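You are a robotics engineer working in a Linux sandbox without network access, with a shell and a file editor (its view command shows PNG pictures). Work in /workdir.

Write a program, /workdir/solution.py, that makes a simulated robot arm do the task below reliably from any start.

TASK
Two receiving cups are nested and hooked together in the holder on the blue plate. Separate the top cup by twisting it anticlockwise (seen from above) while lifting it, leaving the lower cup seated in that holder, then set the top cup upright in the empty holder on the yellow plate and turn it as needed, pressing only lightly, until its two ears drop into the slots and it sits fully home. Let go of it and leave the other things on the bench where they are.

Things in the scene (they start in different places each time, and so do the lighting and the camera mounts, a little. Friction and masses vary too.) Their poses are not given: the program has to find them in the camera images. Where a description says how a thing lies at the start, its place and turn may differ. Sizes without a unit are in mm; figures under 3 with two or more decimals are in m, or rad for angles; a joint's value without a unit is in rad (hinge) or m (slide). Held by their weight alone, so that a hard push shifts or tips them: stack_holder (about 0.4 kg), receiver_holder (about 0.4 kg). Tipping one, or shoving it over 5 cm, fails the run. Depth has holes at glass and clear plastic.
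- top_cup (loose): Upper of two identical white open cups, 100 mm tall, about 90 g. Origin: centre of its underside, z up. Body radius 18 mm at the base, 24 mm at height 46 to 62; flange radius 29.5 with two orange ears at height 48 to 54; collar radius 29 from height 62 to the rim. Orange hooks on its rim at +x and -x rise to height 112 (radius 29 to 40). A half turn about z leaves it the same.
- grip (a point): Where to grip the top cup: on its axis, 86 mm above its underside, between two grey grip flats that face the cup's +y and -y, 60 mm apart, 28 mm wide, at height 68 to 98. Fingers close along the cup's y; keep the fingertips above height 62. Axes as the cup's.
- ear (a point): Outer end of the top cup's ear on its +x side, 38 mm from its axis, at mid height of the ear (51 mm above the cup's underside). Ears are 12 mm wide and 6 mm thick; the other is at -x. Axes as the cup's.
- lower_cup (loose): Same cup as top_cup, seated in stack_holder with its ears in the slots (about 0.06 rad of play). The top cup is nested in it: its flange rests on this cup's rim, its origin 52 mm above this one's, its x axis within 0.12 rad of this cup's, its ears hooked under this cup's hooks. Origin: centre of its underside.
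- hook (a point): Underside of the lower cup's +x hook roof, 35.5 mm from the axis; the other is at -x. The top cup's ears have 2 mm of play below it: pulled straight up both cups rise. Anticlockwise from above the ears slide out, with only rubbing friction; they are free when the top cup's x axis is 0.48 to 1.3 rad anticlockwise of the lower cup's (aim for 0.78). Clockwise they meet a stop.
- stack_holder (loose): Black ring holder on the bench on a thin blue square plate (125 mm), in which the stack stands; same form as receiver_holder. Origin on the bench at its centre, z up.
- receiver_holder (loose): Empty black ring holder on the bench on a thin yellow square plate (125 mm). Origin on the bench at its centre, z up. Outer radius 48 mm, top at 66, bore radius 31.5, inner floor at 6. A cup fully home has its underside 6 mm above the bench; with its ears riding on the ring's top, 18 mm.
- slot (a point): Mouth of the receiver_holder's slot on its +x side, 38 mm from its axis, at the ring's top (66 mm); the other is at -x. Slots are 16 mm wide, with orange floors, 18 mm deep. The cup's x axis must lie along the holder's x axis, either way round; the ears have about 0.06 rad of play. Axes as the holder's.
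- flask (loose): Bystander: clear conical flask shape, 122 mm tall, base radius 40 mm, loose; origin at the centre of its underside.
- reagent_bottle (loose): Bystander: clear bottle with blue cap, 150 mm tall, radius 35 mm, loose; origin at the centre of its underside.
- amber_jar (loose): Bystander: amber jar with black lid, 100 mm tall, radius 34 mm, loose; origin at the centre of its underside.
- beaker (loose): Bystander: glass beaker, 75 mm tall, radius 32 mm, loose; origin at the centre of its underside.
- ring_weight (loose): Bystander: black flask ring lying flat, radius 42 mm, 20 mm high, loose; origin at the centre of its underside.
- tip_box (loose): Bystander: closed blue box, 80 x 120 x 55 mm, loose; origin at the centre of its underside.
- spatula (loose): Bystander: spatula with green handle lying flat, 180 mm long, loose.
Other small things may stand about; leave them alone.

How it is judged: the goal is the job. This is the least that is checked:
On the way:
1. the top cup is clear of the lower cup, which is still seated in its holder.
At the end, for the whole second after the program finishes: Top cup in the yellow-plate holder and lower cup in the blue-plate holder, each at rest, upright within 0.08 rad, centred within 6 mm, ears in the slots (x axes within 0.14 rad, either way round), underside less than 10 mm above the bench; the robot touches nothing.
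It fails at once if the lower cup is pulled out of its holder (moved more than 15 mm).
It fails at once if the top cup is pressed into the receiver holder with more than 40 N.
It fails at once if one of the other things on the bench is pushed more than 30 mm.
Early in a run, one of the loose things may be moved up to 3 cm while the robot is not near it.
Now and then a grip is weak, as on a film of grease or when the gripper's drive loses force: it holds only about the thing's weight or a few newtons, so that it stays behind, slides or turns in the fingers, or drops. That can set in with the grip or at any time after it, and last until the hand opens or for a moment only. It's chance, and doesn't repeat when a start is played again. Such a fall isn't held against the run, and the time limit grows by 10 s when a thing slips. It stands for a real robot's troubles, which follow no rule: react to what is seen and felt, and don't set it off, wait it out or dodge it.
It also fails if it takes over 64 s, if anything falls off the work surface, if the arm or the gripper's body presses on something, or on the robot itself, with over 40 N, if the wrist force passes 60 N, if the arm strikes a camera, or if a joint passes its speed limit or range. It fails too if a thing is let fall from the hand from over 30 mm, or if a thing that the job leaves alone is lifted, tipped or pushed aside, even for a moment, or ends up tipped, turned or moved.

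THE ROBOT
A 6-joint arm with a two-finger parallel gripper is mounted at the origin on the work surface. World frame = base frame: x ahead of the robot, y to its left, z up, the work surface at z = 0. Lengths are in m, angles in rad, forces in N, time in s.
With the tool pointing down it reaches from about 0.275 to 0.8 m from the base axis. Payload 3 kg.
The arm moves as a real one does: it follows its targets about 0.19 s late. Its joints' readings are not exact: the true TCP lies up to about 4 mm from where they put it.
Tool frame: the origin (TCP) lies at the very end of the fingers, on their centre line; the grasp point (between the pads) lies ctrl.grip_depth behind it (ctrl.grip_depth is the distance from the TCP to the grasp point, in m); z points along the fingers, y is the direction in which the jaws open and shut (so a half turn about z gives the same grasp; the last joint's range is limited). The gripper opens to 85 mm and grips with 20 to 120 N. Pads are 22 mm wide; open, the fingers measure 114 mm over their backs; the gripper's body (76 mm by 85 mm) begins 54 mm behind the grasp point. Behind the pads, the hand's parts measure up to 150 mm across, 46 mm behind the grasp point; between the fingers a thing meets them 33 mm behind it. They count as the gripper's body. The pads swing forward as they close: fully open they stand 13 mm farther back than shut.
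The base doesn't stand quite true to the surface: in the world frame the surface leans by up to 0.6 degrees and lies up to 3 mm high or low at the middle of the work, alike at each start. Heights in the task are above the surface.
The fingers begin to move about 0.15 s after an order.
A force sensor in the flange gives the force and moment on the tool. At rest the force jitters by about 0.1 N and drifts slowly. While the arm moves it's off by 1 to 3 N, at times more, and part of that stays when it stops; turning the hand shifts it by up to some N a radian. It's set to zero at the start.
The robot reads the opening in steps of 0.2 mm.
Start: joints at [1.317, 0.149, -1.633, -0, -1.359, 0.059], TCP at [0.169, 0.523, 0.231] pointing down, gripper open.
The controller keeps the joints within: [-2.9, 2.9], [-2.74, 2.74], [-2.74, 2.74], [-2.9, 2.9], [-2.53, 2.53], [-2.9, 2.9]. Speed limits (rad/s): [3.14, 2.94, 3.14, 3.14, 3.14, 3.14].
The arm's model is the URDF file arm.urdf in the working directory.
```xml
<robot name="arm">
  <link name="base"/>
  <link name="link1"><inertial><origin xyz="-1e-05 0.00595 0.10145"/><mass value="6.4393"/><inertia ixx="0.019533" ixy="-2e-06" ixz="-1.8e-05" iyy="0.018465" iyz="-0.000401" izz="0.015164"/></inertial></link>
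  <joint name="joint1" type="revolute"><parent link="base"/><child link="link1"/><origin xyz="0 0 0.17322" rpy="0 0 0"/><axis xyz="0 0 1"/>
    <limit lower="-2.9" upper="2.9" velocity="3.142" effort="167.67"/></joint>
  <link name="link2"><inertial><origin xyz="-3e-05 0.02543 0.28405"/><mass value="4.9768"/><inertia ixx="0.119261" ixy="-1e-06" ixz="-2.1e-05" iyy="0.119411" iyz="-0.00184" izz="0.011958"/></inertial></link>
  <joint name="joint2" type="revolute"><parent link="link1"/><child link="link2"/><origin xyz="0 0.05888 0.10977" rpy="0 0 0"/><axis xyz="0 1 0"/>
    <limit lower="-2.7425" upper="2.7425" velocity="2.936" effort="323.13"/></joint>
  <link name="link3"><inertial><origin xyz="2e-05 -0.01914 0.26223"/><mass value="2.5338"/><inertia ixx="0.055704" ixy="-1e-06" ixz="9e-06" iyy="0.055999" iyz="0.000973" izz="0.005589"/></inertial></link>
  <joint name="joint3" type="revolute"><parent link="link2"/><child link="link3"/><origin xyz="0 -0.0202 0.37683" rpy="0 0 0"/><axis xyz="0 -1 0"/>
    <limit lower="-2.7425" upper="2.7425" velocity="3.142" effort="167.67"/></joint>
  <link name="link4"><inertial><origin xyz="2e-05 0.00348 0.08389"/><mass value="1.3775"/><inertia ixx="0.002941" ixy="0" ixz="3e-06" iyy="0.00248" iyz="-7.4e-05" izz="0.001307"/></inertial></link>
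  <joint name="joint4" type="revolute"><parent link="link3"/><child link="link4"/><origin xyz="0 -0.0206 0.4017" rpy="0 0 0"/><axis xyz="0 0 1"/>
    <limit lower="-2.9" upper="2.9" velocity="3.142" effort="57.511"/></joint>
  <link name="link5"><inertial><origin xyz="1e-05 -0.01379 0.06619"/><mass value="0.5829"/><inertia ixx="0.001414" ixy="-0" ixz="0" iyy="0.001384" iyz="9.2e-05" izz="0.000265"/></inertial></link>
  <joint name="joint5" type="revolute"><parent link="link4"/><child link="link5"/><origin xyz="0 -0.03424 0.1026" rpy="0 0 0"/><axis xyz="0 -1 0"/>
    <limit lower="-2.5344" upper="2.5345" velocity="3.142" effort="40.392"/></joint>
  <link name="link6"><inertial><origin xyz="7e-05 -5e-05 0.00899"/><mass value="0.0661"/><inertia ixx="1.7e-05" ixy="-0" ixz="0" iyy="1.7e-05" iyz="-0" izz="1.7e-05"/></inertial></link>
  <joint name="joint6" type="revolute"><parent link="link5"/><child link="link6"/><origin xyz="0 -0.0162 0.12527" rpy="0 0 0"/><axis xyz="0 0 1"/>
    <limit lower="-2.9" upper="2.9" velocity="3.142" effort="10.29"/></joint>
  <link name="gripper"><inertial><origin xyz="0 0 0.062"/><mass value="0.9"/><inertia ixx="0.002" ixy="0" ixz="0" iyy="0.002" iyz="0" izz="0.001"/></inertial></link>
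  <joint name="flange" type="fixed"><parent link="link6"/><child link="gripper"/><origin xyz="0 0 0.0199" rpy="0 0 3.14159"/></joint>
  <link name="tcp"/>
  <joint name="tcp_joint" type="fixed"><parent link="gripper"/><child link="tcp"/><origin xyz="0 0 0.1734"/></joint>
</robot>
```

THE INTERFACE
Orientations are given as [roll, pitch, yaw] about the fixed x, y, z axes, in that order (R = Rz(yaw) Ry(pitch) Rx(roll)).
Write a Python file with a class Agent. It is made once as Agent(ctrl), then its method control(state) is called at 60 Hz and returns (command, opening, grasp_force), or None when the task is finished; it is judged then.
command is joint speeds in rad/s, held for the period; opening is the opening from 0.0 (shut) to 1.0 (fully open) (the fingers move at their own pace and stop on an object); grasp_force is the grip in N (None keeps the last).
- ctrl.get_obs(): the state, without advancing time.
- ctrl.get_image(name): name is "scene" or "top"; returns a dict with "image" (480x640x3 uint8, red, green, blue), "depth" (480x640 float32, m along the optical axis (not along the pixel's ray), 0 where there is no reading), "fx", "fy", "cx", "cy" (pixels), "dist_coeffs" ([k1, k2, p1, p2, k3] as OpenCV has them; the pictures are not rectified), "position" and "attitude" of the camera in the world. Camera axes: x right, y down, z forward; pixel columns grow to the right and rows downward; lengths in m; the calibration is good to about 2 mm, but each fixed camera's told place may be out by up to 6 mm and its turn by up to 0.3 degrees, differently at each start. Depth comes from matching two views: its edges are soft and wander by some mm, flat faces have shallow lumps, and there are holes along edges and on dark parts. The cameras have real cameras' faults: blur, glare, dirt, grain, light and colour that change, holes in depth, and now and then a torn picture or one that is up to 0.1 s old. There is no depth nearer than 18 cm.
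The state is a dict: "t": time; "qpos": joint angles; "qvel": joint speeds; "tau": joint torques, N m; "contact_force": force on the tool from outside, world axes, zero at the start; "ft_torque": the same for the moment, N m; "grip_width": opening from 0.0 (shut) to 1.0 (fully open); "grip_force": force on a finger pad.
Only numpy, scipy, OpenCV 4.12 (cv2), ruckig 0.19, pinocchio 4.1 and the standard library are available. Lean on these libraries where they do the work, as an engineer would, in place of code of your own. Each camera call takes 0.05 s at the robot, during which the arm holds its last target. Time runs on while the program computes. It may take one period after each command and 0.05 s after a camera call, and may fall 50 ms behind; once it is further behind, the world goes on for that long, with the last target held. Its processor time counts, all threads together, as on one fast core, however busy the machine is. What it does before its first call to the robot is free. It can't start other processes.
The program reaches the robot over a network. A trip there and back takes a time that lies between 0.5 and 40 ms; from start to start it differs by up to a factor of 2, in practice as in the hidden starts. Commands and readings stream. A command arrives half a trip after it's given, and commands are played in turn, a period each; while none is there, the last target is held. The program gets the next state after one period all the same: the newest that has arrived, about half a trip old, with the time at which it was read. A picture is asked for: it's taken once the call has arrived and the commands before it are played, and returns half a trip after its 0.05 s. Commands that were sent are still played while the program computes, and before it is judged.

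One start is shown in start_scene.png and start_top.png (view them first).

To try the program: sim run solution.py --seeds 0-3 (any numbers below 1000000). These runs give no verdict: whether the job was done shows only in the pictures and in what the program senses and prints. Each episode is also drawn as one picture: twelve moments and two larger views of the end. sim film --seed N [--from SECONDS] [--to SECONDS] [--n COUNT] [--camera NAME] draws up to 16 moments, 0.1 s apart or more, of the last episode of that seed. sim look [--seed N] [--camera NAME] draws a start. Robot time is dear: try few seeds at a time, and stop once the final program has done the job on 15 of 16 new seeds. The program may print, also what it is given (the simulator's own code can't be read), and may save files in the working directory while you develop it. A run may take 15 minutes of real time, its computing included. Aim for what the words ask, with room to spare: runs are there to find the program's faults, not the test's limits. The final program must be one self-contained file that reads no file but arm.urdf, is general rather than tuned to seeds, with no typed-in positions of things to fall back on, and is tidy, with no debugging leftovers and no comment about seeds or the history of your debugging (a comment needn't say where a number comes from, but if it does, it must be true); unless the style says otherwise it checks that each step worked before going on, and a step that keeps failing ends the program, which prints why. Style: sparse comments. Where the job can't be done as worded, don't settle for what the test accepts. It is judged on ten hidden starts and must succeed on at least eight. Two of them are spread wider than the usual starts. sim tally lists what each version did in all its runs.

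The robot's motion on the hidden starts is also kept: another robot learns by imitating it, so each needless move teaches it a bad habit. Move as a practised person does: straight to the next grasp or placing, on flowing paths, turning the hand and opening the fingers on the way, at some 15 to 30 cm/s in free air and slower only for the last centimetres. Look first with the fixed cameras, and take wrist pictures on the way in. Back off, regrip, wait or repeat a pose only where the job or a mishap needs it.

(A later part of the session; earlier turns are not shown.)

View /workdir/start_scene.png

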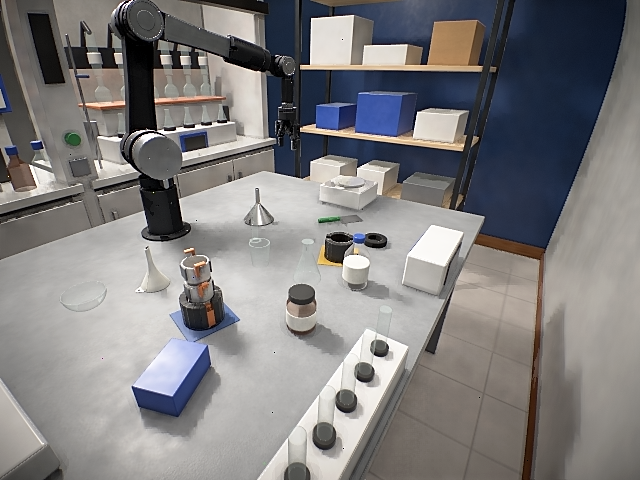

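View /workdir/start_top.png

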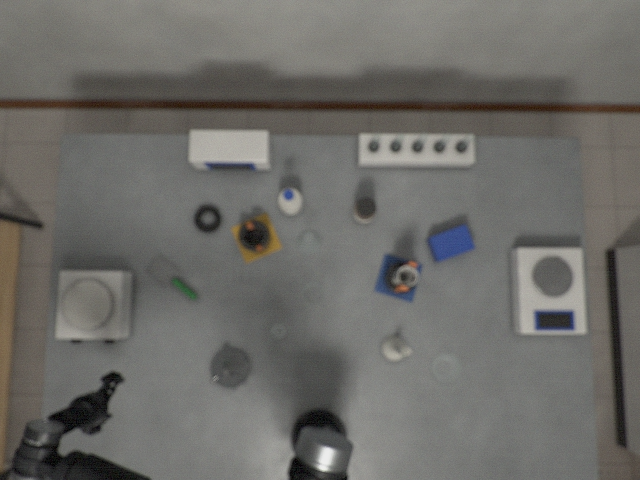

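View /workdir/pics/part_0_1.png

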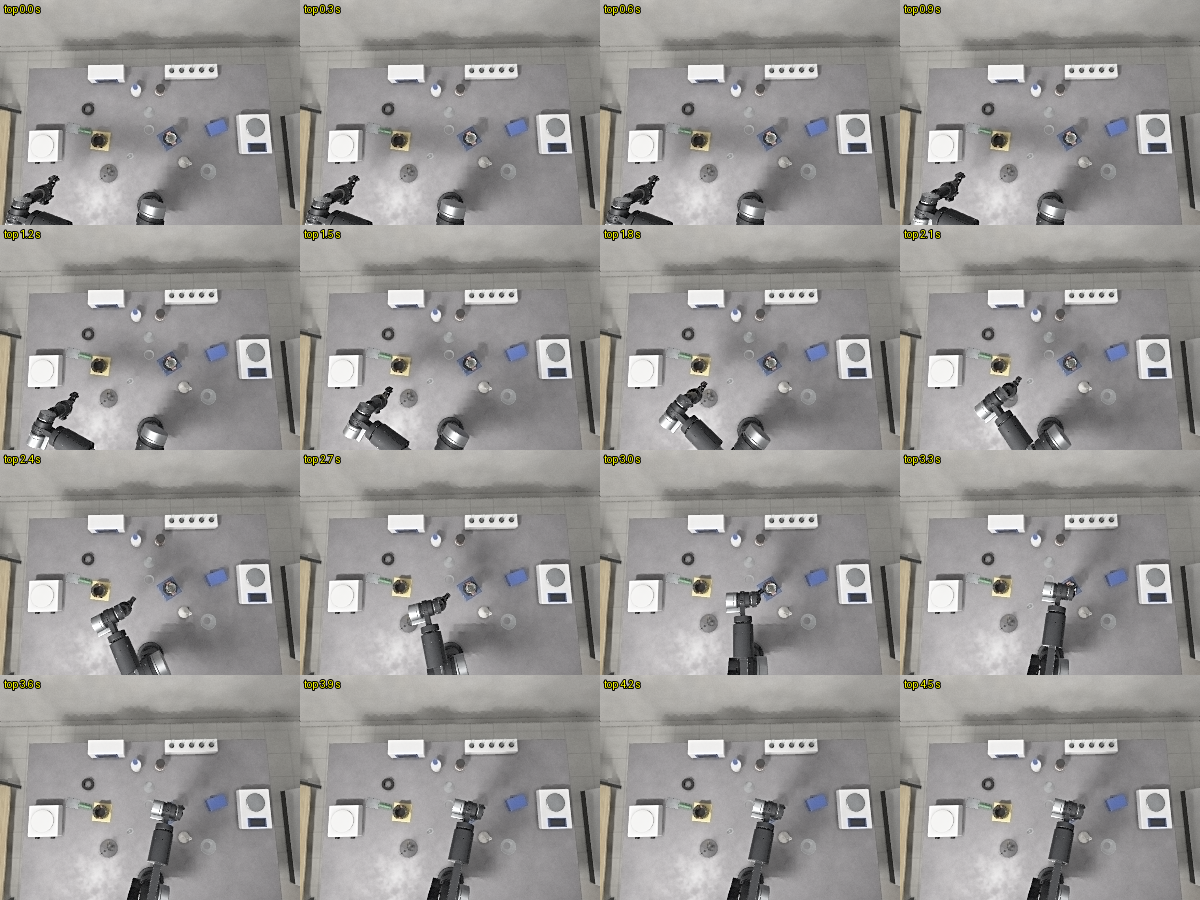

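```bash
cd /workdir; cat > solution.py <<'E'
"""Twist the top cup off the stack on the blue plate and seat it in the holder on the yellow plate.

Things are located by fitting rendered models to the pictures. The job is one generator, advanced
once a period, so that long computations are spread over many periods while the arm keeps moving.
Poses are in the bench frame. The hand's frame lies at the grasp point, with axes as the cup's.
"""
import copy
from collections import deque

import cv2
import numpy as np
import pinocchio as pin
from ruckig import InputParameter, OutputParameter, Result, Ruckig
from scipy.spatial.transform import Rotation

cv2.setNumThreads(1)

DT, MM = 1 / 60, 1e-3
OPENING = 85 * MM
GRIP_FORCE = 30.0
GRIP_HEIGHT = 86 * MM
HOME, RIDING, NESTED = 6 * MM, 18 * MM, 58 * MM  # heights of the cup's underside
CARRY = 170 * MM  # clears the tallest bystander
TWIST, UNHOOKED = 0.85, 0.65
TRAVEL_SPEED = 0.28


class Mishap(Exception):
    """A step went wrong, and may be tried again."""


class Failure(Exception):
    """The job can't go on."""


def pose(xyz=(0, 0, 0), yaw=0.0, pitch=0.0, roll=0.0):
    T = np.eye(4)
    T[:3, :3], T[:3, 3] = pin.rpy.rpyToMatrix(float(roll), float(pitch), float(yaw)), xyz
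    return T


def apply(T, points):
    return points @ T[:3, :3].T + T[:3, 3]


def yaw_of(T):
    return np.arctan2(-T[0, 1], T[1, 1])


def wrap(angle, period=np.pi):
    return (angle + period / 2) % period - period / 2


# The bench in the robot's base frame: the mean of planes fitted to depth pictures.
BENCH = pose((0, 0, -3.65 * MM), pitch=-0.0053, roll=0.0090)
FROM_BASE = np.linalg.inv(BENCH)


# ---- Shapes: lists of (quadrilateral in mm, kind of surface) ----

KINDS = 12
BACK, PLATE, RING, RING_TOP, BORE, ORANGE, ORANGE_TOP, WHITE, RIM, INSIDE, FLAT, HAND = range(KINDS)


def band(r0, z0, r1, z1, kind, angles=np.linspace(0, 2 * np.pi, 21)):
    def at(r, angle, z):
        return r * np.cos(angle), r * np.sin(angle), z
    return [([at(r0, a, z0), at(r0, b, z0), at(r1, b, z1), at(r1, a, z1)], kind)
            for a, b in zip(angles, angles[1:])]


def box(x, y, z, kind, top=None):
    """Faces in the order -x, +x, -y, +y, -z, +z."""
    corners = np.array([(i, j, k) for i in x for j in y for k in z], float)
    sides = [0, 1, 3, 2], [4, 6, 7, 5], [0, 4, 5, 1], [2, 3, 7, 6], [0, 2, 6, 4], [1, 5, 7, 3]
    return list(zip(corners[np.array(sides)], [kind] * 5 + [top or kind]))


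def link(start, end, width, thickness):
    dy, dz = np.subtract(end, start)
    T = pose((0, *start), roll=np.arctan2(dz, dy))
    faces = box((-width / 2, width / 2), (0, np.hypot(dy, dz)), (-thickness / 2, thickness / 2), HAND)
    return [(apply(T, quad), kind) for quad, kind in faces]


def both_sides(faces):
    return faces + [(np.multiply(quad, (-1, -1, 1)), kind) for quad, kind in faces]


def mesh(faces):
    return np.array([quad for quad, _ in faces], float) * MM, np.array([kind for _, kind in faces])


def holder_mesh():
    arc = np.linspace(0.41, np.pi - 0.41, 11)
    half = band(47, 66, 31.5, 66, RING_TOP, arc)
    for z in (6, 27), (27, 48), (48, 66):
        half += band(47, z[0], 47, z[1], RING, arc) + band(31.5, z[1], 31.5, z[0], BORE, arc)
        for y in (9, 21), (-21, -9):
            cheek = box((29, 45), y, z, RING, RING_TOP)
            half += [(cheek[0][0], BORE)] + cheek[1:4] + (cheek[5:] if z[1] == 66 else [])
    upper = box((32, 44.5), (-8, 8), (27, 48), ORANGE, ORANGE_TOP)
    half += box((32, 44.5), (-8, 8), (6, 27), ORANGE)[:2] + upper[:2] + upper[5:]
    plate = box((-62.5, 62.5), (-62.5, 62.5), (0, 1), PLATE)[5:]
    return mesh(both_sides(half) + band(31.5, 6, 0, 6, BORE) + band(47.5, 1, 47.5, 6, RING) + plate)


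def cup_mesh(whole):
    outside = [(0, 0), (18, 0), (21, 23), (24, 46), (24, 48)] if whole else []
    outside += [(29.5, 48), (29.5, 54), (24, 54), (24, 62), (28.5, 62), (28.5, 81), (28.5, 100), (25, 100)]
    inside = [(25, 100), (25, 81), (25, 62), (0, 50)]
    faces = []
    for a, b in zip(outside, outside[1:]):
        faces += band(*a, *b, RIM if b[0] < a[0] else WHITE)
    for a, b in zip(inside, inside[1:]):
        faces += band(*a, *b, INSIDE)
    half = box((29.5, 38), (-6, 6), (48, 54), ORANGE)
    half += box((28, 39), (-16, -8), (85.5, 97.5), ORANGE) + box((33, 39), (-16, -8), (97.5, 108), ORANGE)
    half += box((31, 40.5), (-15, 6.5), (108, 112), ORANGE, ORANGE_TOP)
    for x in (-13.5, 0), (0, 13.5):
        for z in (68, 81), (81, 98):
            half += box(x, (26, 30), z, FLAT)[3:4]
    return mesh(faces + both_sides(half))


def hand_mesh(width):
    y = width / MM / 2 + 7.7
    z = 83 - np.sqrt(57.5 ** 2 - (y - 13.2) ** 2)
    knee, elbow = (71 - 0.2 * y, 51 + 0.75 * y), (y + 18.3, z + 5)
    finger = link((13.2, 83), (y, z), 27, 11) + link((30.6, 89), knee, 8.5, 8.5)
    finger += link((knee[0], knee[1] + 5.5), (elbow[0], elbow[1] - 4.5), 23, 11.5) + link(elbow, (y, z), 15.5, 10.5)
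    finger += box((-10, 10), (y - 7.7, y - 1.5), (z - 44.5, z - 7), HAND)
    finger += box((-7, 7), (y - 4, y + 5), (z - 38, z + 3), HAND)
    return mesh(both_sides(finger) + HAND_BODY)


HAND_BODY = (band(37, 108, 37, 152, HAND) + band(37, 152, 22, 152, RING_TOP) + band(22, 152, 22, 175, BORE)
             + box((-10, 10), (-36, 36), (74.5, 113), HAND))
HOLDER, CUP, SEATED_CUP = holder_mesh(), cup_mesh(True), cup_mesh(False)


def holder_parts(x):
    """A holder at x, y, yaw; with a fourth value, the top cup's yaw, the whole stack."""
    parts = [(HOLDER, pose((x[0], x[1], 0), x[2]))]
    if len(x) > 3:
        parts += [(SEATED_CUP, pose((x[0], x[1], HOME), x[2])), (SEATED_CUP, pose((x[0], x[1], NESTED), x[3]))]
    return parts


# ---- Vision ----

class Camera:
    SUPERSAMPLE = 4

    def __init__(self, shot, blur):
        self.focal, self.centre = np.array([shot["fx"], shot["fy"]]), np.array([shot["cx"], shot["cy"]])
        self.matrix = np.array([[shot["fx"], 0, shot["cx"]], [0, shot["fy"], shot["cy"]], [0, 0, 1]])
        self.distortion = np.array(shot["dist_coeffs"], float)
        T = FROM_BASE @ pose(shot["position"], *shot["attitude"][::-1])
        self.R, self.p, self.blur = T[:3, :3], T[:3, 3], blur
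        self.level(shot["depth"])

    def level(self, depth):
        """Correct tilt and height so that the bench is seen at z = 0."""
        points = self.cloud(depth, 5)
        points = points[(np.hypot(*points[:, :2].T) < 0.85) & (points[:, 0] > 0.2) & (abs(points[:, 2]) < 0.03)]
        if len(points) < 300:
            raise Mishap("the bench is not seen")
        A = np.column_stack([points[:, :2] - self.p[:2], np.ones(len(points))])
        keep = np.ones(len(points), bool)
        for _ in range(6):
            plane = np.linalg.lstsq(A[keep], points[keep, 2], rcond=None)[0]
            rest = points[:, 2] - A @ plane
            keep = abs(rest) < 2.5 * rest[keep].std()
        self.R = Rotation.from_rotvec([-plane[1], plane[0], 0]).as_matrix() @ self.R
        self.p = self.p - (0, 0, plane[2])

    def without(self, bias):
        other = copy.copy(self)
        other.p = self.p - (*bias, 0)
        return other

    def project(self, points):
        local = (points - self.p) @ self.R
        x, y = local[..., 0] / local[..., 2], local[..., 1] / local[..., 2]
        k1, k2, p1, p2, k3 = self.distortion
        r2 = x * x + y * y
        gain = 1 + r2 * (k1 + r2 * (k2 + r2 * k3)) + 2 * (p1 * y + p2 * x)
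        return np.stack([x * gain + p2 * r2, y * gain + p1 * r2], -1) * self.focal + self.centre

    def rays(self, pixels):
        flat = cv2.undistortPoints(np.asarray(pixels, float).reshape(-1, 1, 2), self.matrix, self.distortion)[:, 0]
        return np.column_stack([flat, np.ones(len(flat))]) @ self.R.T

    def cloud(self, depth, step):
        v, u = np.multiply(np.nonzero(depth[::step, ::step]), step)
        return self.p + self.rays(np.column_stack([u, v])) * depth[v, u, None]

    def across(self, point):
        """Two unit rows square to the line of sight to a point: sideways and upward."""
        sight = (point - self.p) / np.linalg.norm(point - self.p)
        side = np.cross(sight, (0, 0, 1))
        side /= np.linalg.norm(side)
        return np.array([side, np.cross(side, sight)])

    def shifted(self, point, pixels, normal):
        """The move, square to a normal, that shifts a point's image by some pixels."""
        ray = self.rays(self.project(point) + pixels)[0]
        return self.p - point + ray * np.dot(point - self.p, normal) / np.dot(ray, normal)

    def window(self, parts, margin):
        pixels = self.project(np.concatenate([apply(T, quads[:, ::2].reshape(-1, 3)) for (quads, _), T in parts]))
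        low = np.clip(pixels.min(0) - margin, 0, (628, 468)).astype(int)
        high = np.clip(pixels.max(0) + margin + 2, low + 12, (640, 480)).astype(int)
        return (*low.tolist(), *((high - low) // 3 * 3).tolist())

    def render(self, parts, window):
        """The share of each pixel that each kind of surface covers."""
        u, v, w, h = window
        n = self.SUPERSAMPLE
        quads = np.concatenate([apply(T, quads.reshape(-1, 3)) for (quads, _), T in parts]).reshape(-1, 4, 3)
        kinds = np.concatenate([kinds for (_, kinds), _ in parts])
        sight = quads.sum(1) / 4 - self.p
        normal = np.cross(quads[:, 2] - quads[:, 0], quads[:, 3] - quads[:, 1])
        front = np.flatnonzero((normal * sight).sum(1) < 0)
        order = front[np.argsort(-(sight[front] ** 2).sum(1) - 10.0 * (kinds[front] == PLATE))]
        corners = np.rint(((self.project(quads[order]) - (u, v) + 0.5) * n - 0.5) * 16).astype(np.int32)
        canvas = np.zeros((h * n, w * n), np.uint8)
        for quad, kind in zip(corners, kinds[order].tolist()):
            cv2.fillConvexPoly(canvas, quad, kind, cv2.LINE_8, 4)
        cover = np.zeros((KINDS, h, w), np.float32)
        for kind in {BACK, *kinds.tolist()}:
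            share = cv2.resize(cv2.compare(canvas, kind, cv2.CMP_EQ), (w, h), interpolation=cv2.INTER_AREA)
            cover[kind] = cv2.GaussianBlur(share * np.float32(1 / 255), (0, 0), self.blur)
        return cover


def channels(image):
    """Brightness and two colour differences."""
    r, g, b = cv2.split(cv2.GaussianBlur(image.astype(np.float32), (0, 0), 0.7))
    return np.array([(r + g + b) / 3, r - b, 1.2 * (g - (r + b) / 2)])


def explain(cover, seen):
    """Give each surface the slowly varying colour that best explains the picture; return these and the rest."""
    _, h, w = cover.shape

    def local_mean(image):
        return cv2.GaussianBlur(cv2.resize(image, (w // 3, h // 3), interpolation=cv2.INTER_AREA), (0, 0), 1.0)

    A, B = cover.reshape(KINDS, -1), seen.reshape(3, -1)
    flat = np.linalg.solve(A @ A.T + 0.05 * np.eye(KINDS), A @ B.T + 0.05 * B.mean(1)).astype(np.float32)
    colours = flat[:, :, None, None] + np.zeros((h, w), np.float32)
    rest = seen - (flat.T @ A).reshape(3, h, w)
    weights = {kind: local_mean(cover[kind] ** 2) + 0.02 for kind in np.flatnonzero(A.any(1))}
    for _ in range(2):
        for kind, weight in weights.items():
            for colour, channel in zip(colours[kind], cover[kind] ** 2 * rest):
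                colour += cv2.resize(local_mean(channel) / weight, (w, h))
        rest = seen - paint(cover, colours)
    return colours, rest


def paint(cover, colours):
    return np.einsum("khw,kchw->chw", cover, colours)


def orientations(layers, floor):
    gx = np.array([cv2.Sobel(layer, -1, 1, 0, scale=0.125) for layer in layers])
    gy = np.array([cv2.Sobel(layer, -1, 0, 1, scale=0.125) for layer in layers])
    xx, yy, xy = (gx * gx).sum(0), (gy * gy).sum(0), (gx * gy).sum(0)
    return np.dstack([xx - yy, 2 * xy]) / (xx + yy + floor)[..., None]


class View:
    """One picture, and the ways to match shapes with it. Parts are lists of (mesh, pose)."""

    def __init__(self, camera, shot):
        self.camera, self.image, self.depth = camera, shot["image"], shot["depth"]

    def search(self, parts, reach):
        """The shift in pixels at which the parts' edges match best, and the match, near 1 if perfect."""
        u, v, w, h = window = self.camera.window(parts, 3)
        template = orientations(self.camera.render(parts, window), 0.05)
        patch = cv2.getRectSubPix(self.image, (w + 2 * reach, h + 2 * reach), (u + (w - 1) / 2, v + (h - 1) / 2))
        match = cv2.matchTemplate(orientations(channels(patch), 60.0), template, cv2.TM_CCORR)
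        _, best, _, at = cv2.minMaxLoc(match)
        return np.subtract(at, reach), best / ((template ** 2).sum() + 1e-6)

    def unhidden(self, parts, window):
        u, v, w, h = window
        nearest = min((T[:3, 3] - self.camera.p) @ self.camera.R[:, 2] for _, T in parts)
        depth = self.depth[v:v + h, u:u + w]
        return 1 - cv2.dilate(((depth > 0) & (depth < nearest - 0.2)).astype(np.uint8), np.ones((5, 5), np.uint8))

    def misfit(self, parts, window):
        u, v, w, h = window
        _, rest = explain(self.camera.render(parts, window), channels(self.image[v:v + h, u:u + w]))
        return np.log(20 + (rest ** 2).sum(0)).sum()

    def fit(self, build, start, steps, spread, around=()):
        """Refine the values that place build's parts. A generator; returns them and their covariance."""
        x, prior = np.array(start, float), np.diag(1 / np.square(spread))
        u, v, w, h = window = self.camera.window(build(x), 6)
        seen, unhidden = channels(self.image[v:v + h, u:u + w]), self.unhidden(build(x), window)

        def render(values):
            return self.camera.render([*build(values), *around], window)

        for turn in range(6):
            cover = render(x)
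            colours, rest = explain(cover, seen)
            yield
            if turn % 3 == 0:
                J = []
                for step in np.diag(steps):
                    J.append(paint(render(x + step) - render(x - step), colours).ravel() / (2 * step.sum()))
                    yield
                J = np.array(J)
            error = (rest ** 2).sum(0)
            weighted = J * np.tile((unhidden / (4 * np.median(error[cover.max(0) < 0.9]) + 16 + error)).ravel(), 3)
            covariance = np.linalg.inv(weighted @ J.T + prior)
            x += 1.3 * covariance @ (weighted @ rest.ravel() - prior @ (x - start))
        return x, covariance

    def fit_holder(self, start, reach, around=()):
        """Find a holder near start. A generator; returns its values, their covariance and the edge match."""
        x, n = np.array(start, float), len(start)
        shift, match = self.search(holder_parts(x), reach)
        x[:2] += self.camera.shifted(np.array([x[0], x[1], 0.04]), shift, (0, 0, 1))[:2]
        yield
        x, covariance = yield from self.fit(holder_parts, x, (MM, MM, 0.03, 0.05)[:n], (0.02, 0.02, 0.3, 0.1)[:n], around)
        return x, covariance, match

    def plates(self):
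        """Rough x, y and yaw (but for quarter turns) of the blue and the yellow plate, seen from above."""
        cell, half = 4 * MM, 22
        gx, gy = np.meshgrid(np.arange(0.1, 0.9, cell), np.arange(-0.62, 0.62, cell), indexing="ij")
        ground = np.dstack([gx, gy, np.zeros_like(gx)])
        pixels = self.camera.project(ground).astype(np.float32)
        colour = cv2.remap(self.image, pixels, None, cv2.INTER_LINEAR).astype(np.float32)
        r, g, b = cv2.split(cv2.GaussianBlur(colour, (0, 0), 0.8))
        depth = cv2.remap(self.depth, pixels, None, cv2.INTER_NEAREST)
        height = self.camera.p[2] * (1 - depth / ((ground - self.camera.p) @ self.camera.R[:, 2]))
        kx, ky = np.mgrid[-half:half + 1, -half:half + 1] * cell
        radius = np.hypot(kx, ky)

        def mean(image, region):
            return cv2.filter2D(image.astype(np.float32), -1, (region / region.sum()).astype(np.float32))

        raised = np.minimum(3 * mean(height > 0.03, radius < 0.045), 1)
        found = []
        for tint in b - r, (r + g) / 2 - b:
            tint = tint / (r + g + b + 30)
            tint = np.clip(tint - np.median(tint), 0, 0.15)
            low = tint * (height < 0.035)
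            score = (mean(low, abs(radius - 0.06) < 0.01) - mean(tint, radius < 0.03) / 2) * raised
            _, best, _, (j, i) = cv2.minMaxLoc(score[half:-half, half:-half])
            if best < 0.02:
                raise Mishap("a coloured plate is not seen")
            corners = low[i:i + 2 * half + 1, j:j + 2 * half + 1] * (abs(radius - 0.076) < 0.012)
            yaw = np.angle(-(corners * np.exp(4j * np.arctan2(ky, kx))).sum()) / 4
            found.append((gx[i + half, 0], gy[0, j + half], yaw))
        return found


def finish(generator):
    try:
        while True:
            next(generator)
    except StopIteration as stop:
        return stop.value


class Holder:
    """A holder as the top camera places it, and by how much the scene camera differs there."""

    def __init__(self, x):
        self.x, self.bias = x, np.zeros(2)

    def parts(self):
        return holder_parts(self.x)[:2]

    def seat(self, height):
        return pose((*self.x[:2], height), self.x[2])


class HandBelief:
    """Kalman filter of the hand's offset from where the joints put it (x, y, z), and of the cup's
    offset in the fingers (x, z, pitch)."""

    def __init__(self, offset):
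        self.mean = np.array([*offset, 0, 0, 0, 0])
        self.covariance = np.diag(np.square([3 * MM, 3 * MM, 2 * MM, 0, 0, 0]))

    def loosen(self, spread):
        self.covariance += np.diag(np.square(spread))

    def update(self, rows, innovation, noise):
        rows = np.atleast_2d(rows)
        gain = self.covariance @ rows.T @ np.linalg.inv(rows @ self.covariance @ rows.T + noise)
        self.mean = self.mean + gain @ np.atleast_1d(innovation)
        self.covariance = self.covariance - gain @ rows @ self.covariance

    def new_grip(self):
        self.mean[3:], self.covariance[3:], self.covariance[:, 3:] = 0, 0, 0
        self.loosen([0, 0, 0, 3 * MM, 4 * MM, 0.01])

    def hand(self, told):
        return pose(self.mean[:3]) @ told

    def in_hand(self):
        return pose((self.mean[3], 0, self.mean[4]), pitch=self.mean[5]) @ pose((0, 0, -GRIP_HEIGHT))

    def cup(self, told):
        return self.hand(told) @ self.in_hand()

    def cup_rows(self, told):
        """How the position of the cup's grip depends on the state."""
        return np.column_stack([np.eye(3), told[:3, 0], told[:3, 2], np.zeros(3)])

    def rests_at(self, told, height):
        self.update(self.cup_rows(told)[2], height - self.cup(told)[2, 3], (0.2 * MM) ** 2)


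# ---- Motion ----

class Axes:
    """Jerk-limited motion of some coordinates toward a goal that may change at any time."""

    def __init__(self, start, acceleration):
        n = len(start)
        self.generator, self.input, self.output = Ruckig(n, DT), InputParameter(n), OutputParameter(n)
        self.input.max_acceleration, self.input.max_jerk = [acceleration] * n, [8 * acceleration] * n
        self.jump(start)

    def jump(self, position):
        self.at = np.array(position, float, ndmin=1)
        self.input.current_position = self.at.tolist()
        self.input.current_velocity = self.input.current_acceleration = [0.0] * len(self.at)
        self.go(self.at, 0.1)

    def go(self, goal, speed=None):
        """Speed is a number, or a function of the position."""
        self.goal, self.done = np.array(goal, float, ndmin=1), False
        self.input.target_position = self.goal.tolist()
        self.speed = speed or self.speed
        self.share = abs(self.goal - self.at).max() / self.left if self.left else 1.0

    def brake(self):
        velocity = np.array(self.input.current_velocity)
        self.go(self.at + velocity * (0.07 + np.linalg.norm(velocity) / self.input.max_acceleration[0] / 2))

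    @property
    def left(self):
        return np.linalg.norm(self.goal - self.at)

    def step(self):
        speed = self.speed(self.at[0]) if callable(self.speed) else self.speed
        self.input.max_velocity = [speed * self.share] * len(self.at)
        self.done = self.generator.update(self.input, self.output) == Result.Finished
        self.output.pass_to_input(self.input)
        self.at = np.array(self.output.new_position)


class Arm:
    INNER_RADIUS, WRIST_RANGE = 0.33, 2.75

    def __init__(self, grip_depth):
        self.model = pin.buildModelFromUrdf("arm.urdf")
        self.data, self.frame = self.model.createData(), self.model.getFrameId("tcp")
        self.tool = pose((0, 0, -grip_depth), roll=np.pi)

    def start(self, q):
        self.q = np.array(q, float)
        hand = self.hand(q)
        roll, pitch, yaw = pin.rpy.matrixToRpy(hand[:3, :3])
        self.xy, self.z = Axes(hand[:2, 3], 0.8), Axes(hand[2:3, 3], 0.7)
        self.yaw, self.tilt = Axes([yaw], 5.0), Axes([pitch, roll], 3.0)
        self.axes = self.xy, self.z, self.yaw, self.tilt

    def hand(self, q):
        pin.framesForwardKinematics(self.model, self.data, np.asarray(q))
        return FROM_BASE @ self.data.oMf[self.frame].homogeneous @ np.linalg.inv(self.tool)

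    def nearest_yaw(self, yaw, xy, twist=0.0):
        """Of the yaws a half turn apart, the one that asks least of the last joint, with room for a twist."""
        options = self.yaw.at[0] + wrap(yaw - self.yaw.at[0]) + np.pi * np.arange(-2, 3)
        swing = np.arctan2(xy[1], xy[0]) - np.arctan2(self.xy.at[1], self.xy.at[0])
        wrist = self.q[5] + swing - (options - self.yaw.at[0])
        out_of_range = np.maximum(abs(wrist), abs(wrist - twist)) > self.WRIST_RANGE
        return options[np.argmin(abs(wrist - self.q[5]) + 100 * out_of_range)]

    @property
    def done(self):
        return all(axes.done for axes in self.axes)

    def step(self):
        for axes in self.axes:
            axes.step()
        xy, radius = self.xy.at, np.linalg.norm(self.xy.at)
        if radius < self.INNER_RADIUS:  # bend the path round the base
            xy = xy / radius * (self.INNER_RADIUS + 0.03 * np.expm1((radius - self.INNER_RADIUS) / 0.03))
        goal = BENCH @ pose((*xy, *self.z.at), *self.yaw.at, *self.tilt.at) @ self.tool
        q = self.q.copy()
        for _ in range(2):
            J = pin.computeFrameJacobian(self.model, self.data, q, self.frame, pin.LOCAL_WORLD_ALIGNED)
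            now = pin.updateFramePlacement(self.model, self.data, self.frame)
            error = np.concatenate([goal[:3, 3] - now.translation, pin.log3(goal[:3, :3] @ now.rotation.T)])
            q += J.T @ np.linalg.solve(J @ J.T + 1e-5 * np.eye(6), error)
        limit = self.model.upperPositionLimit - 0.05
        speeds = (np.clip(q, -limit, limit) - self.q) / DT
        speeds /= max(1.0, abs(speeds).max() / 2.4)
        self.q += speeds * DT
        return speeds


# ---- The job ----

class Agent:
    def __init__(self, ctrl):
        self.ctrl, self.arm = ctrl, Arm(ctrl.grip_depth)
        self.width, self.holding = OPENING, False
        self.forces, self.feeling, self.touch = deque(maxlen=18), False, None
        self.job = self.run()

    def control(self, state):
        self.state, self.told = state, self.arm.hand(state["qpos"])
        self.forces.append(np.array(state["contact_force"]))
        try:
            self.feel()
            if self.holding and state["grip_width"] * OPENING < self.width + 2 * MM:
                self.holding = False
                self.job.throw(Mishap("the cup has slipped from the fingers"))
            else:
                next(self.job)
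        except StopIteration:
            return None
        return self.arm.step(), self.width / OPENING, GRIP_FORCE

    def feel(self):
        """On the way down, stop at the first touch and take back the lead that the target has."""
        if self.feeling:
            push = self.forces[-1][2] - np.median([force[2] for force in self.forces])
            if push > 2.5 + 30 * abs(self.arm.z.input.current_velocity[0]):
                self.feeling, self.touch = False, self.told
                self.arm.z.jump(self.told[2, 3] + 1.5 * MM)

    @staticmethod
    def until(condition, seconds=8.0):
        for _ in range(int(seconds / DT)):
            if condition():
                return True
            yield
        return False

    def look(self, holder):
        """A scene picture, the hand's told pose in it, and how far the hand moves in the doubt about its time."""
        before, start = self.told, self.state["t"]
        shot = self.ctrl.get_image("scene")
        yield
        yield from self.until(lambda: self.state["t"] > start + 0.05)
        told, travel = self.told.copy(), self.told[:3, 3] - before[:3, 3]
        told[:3, 3] -= 0.5 * travel
        return View(self.scene.without(holder.bias), shot), told, 0.6 * travel

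    def hand_parts(self, told):
        return [(hand_mesh(min(self.state["grip_width"], 1.0) * OPENING), self.belief.hand(told))]

    def run(self):
        self.arm.start(self.state["qpos"])
        try:
            yield from self.survey()
            yield from self.transfer()
            print("The top cup is home in the receiver.")
        except Failure as failure:
            print(f"Stopped: {failure}.")
            for axes in self.arm.axes:
                axes.brake()
        yield from self.until(lambda: self.arm.done)

    def survey(self):
        for _ in range(4):
            try:
                return (yield from self.find_holders())
            except Mishap as mishap:
                print(f"Looking again: {mishap}.")
                yield
        raise Failure("the holders can't be found")

    def find_holders(self):
        top_shot, scene_shot = self.ctrl.get_image("top"), self.ctrl.get_image("scene")
        self.top, self.scene = Camera(top_shot, 1.65), Camera(scene_shot, 0.8)
        top, holders = View(self.top, top_shot), []
        for (x, y, yaw), n in zip(top.plates(), (4, 3)):
            x, _, _ = finish(top.fit_holder([x, y, yaw, yaw][:n], 3))
            window = self.top.window(holder_parts(x), 5)
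            turned = x + np.pi / 2 * (np.arange(n) >= 2)
            if top.misfit(holder_parts(turned), window) < top.misfit(holder_parts(x), window):
                x, _, _ = finish(top.fit_holder(turned, 1))
            holders.append(Holder(x))
        self.stack, self.receiver = holders
        self.belief = HandBelief(np.zeros(2))
        self.head_for(self.stack_cup(), TWIST)
        yield from self.compare_cameras(View(self.scene, scene_shot))

    def compare_cameras(self, view):
        """Measure the scene camera's bias at each holder, leaning on the other where one is badly seen."""
        biases, weights = [], []
        for holder, other in (self.stack, self.receiver), (self.receiver, self.stack):
            x, covariance, match = yield from view.fit_holder(holder.x, 9, holder_parts(other.x))
            good = match > 0.45 and np.linalg.norm(x[:2] - holder.x[:2]) < 22 * MM
            biases.append(x[:2] - holder.x[:2])
            weights.append(np.linalg.inv(9 * covariance[:2, :2] + np.eye(2) * (0.4 * MM if good else 1.0) ** 2))
            holder.match = match
            if good and len(x) > 3:
                holder.x[3] = (holder.x[3] + x[3]) / 2
        if max(self.stack.match, self.receiver.match) < 0.45:
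            raise Mishap("the scene camera doesn't confirm the holders")
        tie = np.eye(2) / (2 * MM) ** 2
        system = np.block([[weights[0] + tie, -tie], [-tie, weights[1] + tie]])
        solved = np.linalg.solve(system, np.concatenate([w @ b for w, b in zip(weights, biases)]))
        self.stack.bias, self.receiver.bias = solved[:2], solved[2:]
        self.belief = HandBelief(-self.stack.bias / 2)

    def stack_cup(self):
        return pose((*self.stack.x[:2], NESTED), self.stack.x[3])

    def transfer(self):
        cup, source = self.stack_cup(), self.stack
        yield from self.reach_stack()
        cup = self.stack_cup()
        for _ in range(4):
            try:
                yield from self.take(cup, source)
                yield from self.lift(source)
                yield from self.carry()
                yield from self.seat()
                yield from self.let_go()
                return
            except Mishap as mishap:
                print(f"Mishap at {self.state['t']:.1f} s: {mishap}.")
                raise Failure("no recovery")
        raise Failure("the cup keeps slipping")

    def aim(self, hand, speed, twist=0.0):
        """Steer everything but the height to a true pose of the hand; return the told height of that pose."""
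        position = hand[:3, 3] - self.belief.mean[:3]
        yaw = self.arm.nearest_yaw(yaw_of(hand), position, twist)
        pitch = pin.rpy.matrixToRpy(hand[:3, :3])[1] * np.cos(yaw - yaw_of(hand))
        seconds = max(np.linalg.norm(position[:2] - self.arm.xy.at) / speed, 0.4)
        self.arm.xy.go(position[:2], speed)
        self.arm.yaw.go(yaw, np.clip(abs(yaw - self.arm.yaw.at[0]) / seconds, 0.3, 1.8))
        self.arm.tilt.go((pitch, 0), 0.5)
        return position[2]

    def head_for(self, cup, twist):
        height = self.aim(cup @ pose((0, 0, GRIP_HEIGHT)), TRAVEL_SPEED, twist) + 55 * MM
        seconds = self.arm.xy.left / TRAVEL_SPEED + 0.5
        self.arm.z.go(height, max(abs(height - self.arm.z.at[0]) / seconds, 0.01))

    def follow(self, holder, around):
        """Check by the scene camera whether a holder has been moved; believe it if two pictures agree."""
        previous = holder.x
        for _ in range(4):
            view, told, _ = yield from self.look(holder)
            x, _, match = yield from view.fit_holder(holder.x, 20, around(told))
            if match < 0.7 * holder.match:
                continue
            if np.linalg.norm(x[:2] - previous[:2]) < 2.5 * MM:
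                if previous is not holder.x:
                    holder.x = x
                break
            previous = x

    def reach_stack(self):
        self.head_for(self.stack_cup(), TWIST)
        yield from self.until(lambda: self.arm.xy.left < 0.09)
        yield from self.follow(self.stack, self.hand_parts)
        self.head_for(self.stack_cup(), TWIST)

    def sight_hand(self, holder, around):
        view, told, blur = yield from self.look(holder)
        (shape, hand), = parts = self.hand_parts(told)
        middle = apply(hand, np.array([0, 0, 0.07]))
        across = view.camera.across(middle)
        shift, match = view.search(parts, 6)
        start = across @ view.camera.shifted(middle, shift, np.cross(*across))
        x, covariance = yield from view.fit(lambda x: [(shape, pose(x @ across) @ hand)], start, (MM, MM),
                                            (5 * MM, 5 * MM), around)
        if match > 0.3 and np.linalg.norm(x) < 14 * MM:
            noise = 9 * covariance + np.diag([0.7 * MM, 1.5 * MM]) ** 2 + np.outer(across @ blur, across @ blur)
            self.belief.update(np.column_stack([across, np.zeros((2, 3))]), x, noise)

    def sight_cup(self, holder):
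        """Refine the belief from a picture of the cup in the hand."""
        view, told, blur = yield from self.look(holder)
        (shape, hand), = self.hand_parts(told)
        grip = self.belief.cup(told) @ pose((0, 0, GRIP_HEIGHT))
        across = view.camera.across(grip[:3, 3])
        hand_across = view.camera.across(apply(hand, np.array([0, 0, 0.07])))

        def build(x):
            cup = pose(x[2:4] @ across) @ grip @ pose(pitch=x[4]) @ pose((0, 0, -GRIP_HEIGHT))
            return [(shape, pose(x[:2] @ hand_across) @ hand), (CUP, cup)]

        x, covariance = yield from view.fit(build, np.zeros(5), (MM, MM, MM, MM, 0.025), (5 * MM,) * 4 + (0.1,),
                                            holder.parts())
        rows = np.vstack([np.column_stack([hand_across, np.zeros((2, 3))]), across @ self.belief.cup_rows(told),
                          np.eye(6)[5]])
        late = np.concatenate([hand_across @ blur, across @ blur, [0]])
        noise = 9 * covariance + np.diag([0.7 * MM, 1.5 * MM, 0.4 * MM, 0.5 * MM, 0.02]) ** 2 + np.outer(late, late)
        self.belief.update(rows, x, noise)

    def take(self, cup, source):
        grip = cup @ pose((0, 0, GRIP_HEIGHT))
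        yield from self.until(lambda: self.arm.xy.left < 6 * MM and self.arm.yaw.left < 0.1)
        height = self.aim(grip, 0.1, TWIST)
        self.arm.z.go(height - MM, 0.06)
        self.feeling, self.touch = True, None
        yield from self.until(lambda: self.touch is not None or self.told[2, 3] < height + 45 * MM)
        yield from self.sight_hand(source, source.parts() + [(SEATED_CUP, cup)])
        self.aim(grip, 0.05, TWIST)
        yield from self.until(lambda: self.arm.done)
        if self.touch is not None:
            raise Mishap("a finger has met something above the grip")
        self.feeling = False
        yield from self.close(cup, height)
        yield from self.sight_cup(source)

    def close(self, cup, height):
        """The pads swing down as they close, so the hand starts to rise with them."""
        self.arm.z.go(height + 2 * MM, 0.01)
        for self.width in np.linspace(76 * MM, 50 * MM, 26):
            yield
        self.top_shot = self.ctrl.get_image("top")
        yield from self.until(lambda: self.state["grip_force"] > GRIP_FORCE / 3, 0.6)
        self.belief.new_grip()
        self.belief.rests_at(self.told, cup[2, 3])
        yield from self.until(lambda: self.state["grip_force"] > 0.7 * GRIP_FORCE, 0.2)
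        if self.state["grip_force"] < 0.7 * GRIP_FORCE or abs(self.state["grip_width"] * OPENING - 59.5 * MM) > 2.5 * MM:
            raise Mishap("the grip is not firm on the flats")
        self.holding = True
        unhooked = self.arm.yaw.at[0] + wrap(self.stack.x[2] + TWIST - self.arm.yaw.at[0])
        self.arm.yaw.go(unhooked, 1.3)
        self.arm.z.go(self.told[2, 3] + 2 * MM, 0.01)

    def lift(self, source):
        yield from self.until(lambda: self.arm.yaw.left < TWIST - UNHOOKED)
        start = self.arm.z.at[0]
        self.arm.z.go(self.told_height(CARRY), lambda z: np.interp(z - start, (4 * MM, 25 * MM), (0.03, 0.2)))
        x, _, match = yield from View(self.top, self.top_shot).fit_holder(self.receiver.x, 13)
        if np.linalg.norm(x[:2] - self.receiver.x[:2]) > MM:
            self.receiver.x = x
        yield from self.until(lambda: self.arm.z.at[0] > self.told_height(128 * MM))

    def told_height(self, cup_height):
        return cup_height + GRIP_HEIGHT - self.belief.mean[2] - self.belief.mean[4]

    def aim_cup(self, speed, nudge=(0, 0, 0)):
        seat = pose((*nudge[:2], 0)) @ self.receiver.seat(RIDING)
        yaw = self.arm.nearest_yaw(self.receiver.x[2] + nudge[2], seat[:2, 3])
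        self.aim(pose(seat[:3, 3], yaw) @ np.linalg.inv(self.belief.in_hand()), speed)

    def carry(self):
        self.aim_cup(TRAVEL_SPEED)
        self.belief.loosen([1.3 * MM, 1.3 * MM, 0.5 * MM, 0.3 * MM, 0.2 * MM, 0.005])
        yield from self.until(lambda: self.arm.xy.left < 0.04)

    def seat(self):
        ground = self.told_height(0.0)
        heights = np.array([8.5, 10.5, 13, 14.5, 21, 24, 33, 45, 85, 110]) * MM
        speeds = np.array([6, 18, 18, 7, 7, 14, 16, 50, 120, 200]) * MM
        self.arm.z.go(ground + HOME - 5 * MM, lambda z: np.interp(z - ground, heights, speeds))
        self.feeling, self.touch = True, None
        yield from self.until(lambda: self.touch is not None or self.told[2, 3] < ground + 33 * MM)
        yield from self.sight_cup(self.receiver)
        self.aim_cup(0.03)
        yield from self.until(lambda: self.touch is not None or self.arm.z.done)
        self.feeling = False
        if self.touch is None or self.belief.cup(self.touch)[2, 3] > HOME + 4 * MM:
            yield from self.until(lambda: False, 0.3)
            yield from self.sight_cup(self.receiver)
            raise Mishap("the cup is not home")

    def let_go(self):
        self.holding, self.width = False, 76 * MM
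        yield from self.until(lambda: self.state["grip_width"] * OPENING > 62 * MM, 1.0)
        self.arm.z.go(self.told_height(HOME + 65 * MM), 0.15)
        yield from self.until(lambda: self.arm.done)
        yield from self.look(self.receiver)
E
cat > dev/tail.py <<'E'


import pickle, glob, time, sys
_A=Agent
class _Ctrl:
    def __init__(s,c,a): s.c=c;s.a=a;s.grip_depth=c.grip_depth
    def get_image(s,n):
        d=s.c.get_image(n);s.a.shots.append(dict(d,name=n,T=s.a.told,w=s.a.state['grip_width'],tag=s.a.tag(),t=s.a.state['t']));return d
class Agent(_A):
    def __init__(s,ctrl):
        s.shots=[];s.log=[];s.ev=[];super().__init__(_Ctrl(ctrl,s))
        s.fn='/workdir/data/run_%d.pkl'%(time.time()*1000%1e9);s.saved=False
        global _ME;_ME=s
    def tag(s):
        g=s.job;n=[]
        while g is not None and hasattr(g,'gi_code'):
            if g.gi_code.co_name not in('until','run','transfer','fit','look'): n.append(g.gi_code.co_name)
            if g.gi_running: return s.log[-1]['tag'] if s.log else ''
            g=g.gi_yieldfrom
        return n[-1] if n else ''
    def save(s):
        pickle.dump(dict(log=s.log,shots=s.shots,ev=s.ev),open(s.fn,'wb'))
    def control(s,st):
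        t0=time.process_time();was=s.touch
        try: r=super().control(st)
        except Exception: s.save();raise
        if s.touch is not None and was is None: print('  touch t %.2f cup z %.1f'%(st['t'],s.belief.cup(s.touch)[2,3]*1e3), s.touch[:3,3].round(4))
        a=s.arm;s.log.append(dict(st,x=np.r_[a.xy.at,a.z.at,a.yaw.at],qc=a.q.copy(),T=s.told,op=s.width/OPENING,tag=s.tag(),cpu=time.process_time()-t0,mean=s.belief.mean.copy() if hasattr(s,'belief') else np.zeros(6)))
        if r is None or (np.linalg.norm(st['contact_force'])>33 and not s.saved):
            s.save();s.saved=True
        if r is None:
            print(' ',s.fn,'stack',s.stack.x.round(3),'recv',s.receiver.x.round(3),'bias',(s.stack.bias*1e3).round(1),(s.receiver.bias*1e3).round(1),'match %.2f %.2f'%(s.stack.match,s.receiver.match),'cpu>16ms',sum(l['cpu']>.0167 for l in s.log))
        return r
_u=HandBelief.update
def _upd(b,rows,inn,noise):
    _u(b,rows,inn,noise);np.set_printoptions(suppress=True,linewidth=200)
    _ME.ev.append(dict(t=_ME.state['t'],rows=rows,inn=inn,noise=noise,mean=b.mean.copy(),nshot=len(_ME.shots)-1))
    if VERBOSE: print('  t %.2f inn'%_ME.state['t'],(np.atleast_1d(inn)*1e3).round(1),'sd',(np.sqrt(np.diag(np.atleast_2d(noise)))*1e3).round(1),'->',(b.mean*1e3).round(1))
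HandBelief.update=_upd
VERBOSE=True
E
cat > dev/go.sh <<'E'
cd /workdir; cat solution.py $2 dev/tail.py > dev/logged.py; sim run dev/logged.py --seeds $1
E
bash dev/go.sh 8-8
```

```text
seed 8: ran (12.91 s, 0.08 s of it while the program computed)
  peaks (forces smoothed over 0.04 s; joint_speed as a share of its limit): {'wrist_N': 12.7, 'joint_speed': 0.4}
  printed:
      t 2.88 inn [1.8 0.6] sd [0.9 3.7] -> [-1.8  3.8  0.1  0.   0.   0. ]
      t 3.77 inn [-0.2] sd [0.2] -> [-1.8  3.8  0.  -0.  -0.2  0. ]
      t 4.17 inn [ 0.1 -2.4 -1.4 -3.9  3.4] sd [ 0.8  1.7  0.9  1.2 33.6] -> [ 0.5 -0.8 -0.4 -1.   0.2  1.3]
      t 9.76 inn [ -1.4   1.3  -1.1  -0.4 -24. ] sd [ 0.7  1.6  0.5  0.8 24.3] -> [ 0.1 -2.   0.2 -0.8 -0.4 -2.7]
      touch t 10.96 cup z 17.2 [ 0.6148 -0.3068  0.1034]
      t 11.59 inn [-0.3 -0.  -0.   0.7  8.7] sd [ 0.7  1.5  0.5  0.7 26.3] -> [-0.4 -1.7  0.  -0.8 -0.2 -1.9]
    Mishap at 11.6 s: the cup is not home.
    Stopped: no recovery.
      /workdir/data/run_218651374.pkl stack [0.525 0.297 0.353 0.371] recv [ 0.614 -0.309 -0.178] bias [ 6.5 -6. ] [ 7.  -1.7] match 0.79 1.11 cpu>16ms 29
seed 8 drawn, picture: /workdir/pics/film_22_8.png
1 run
```

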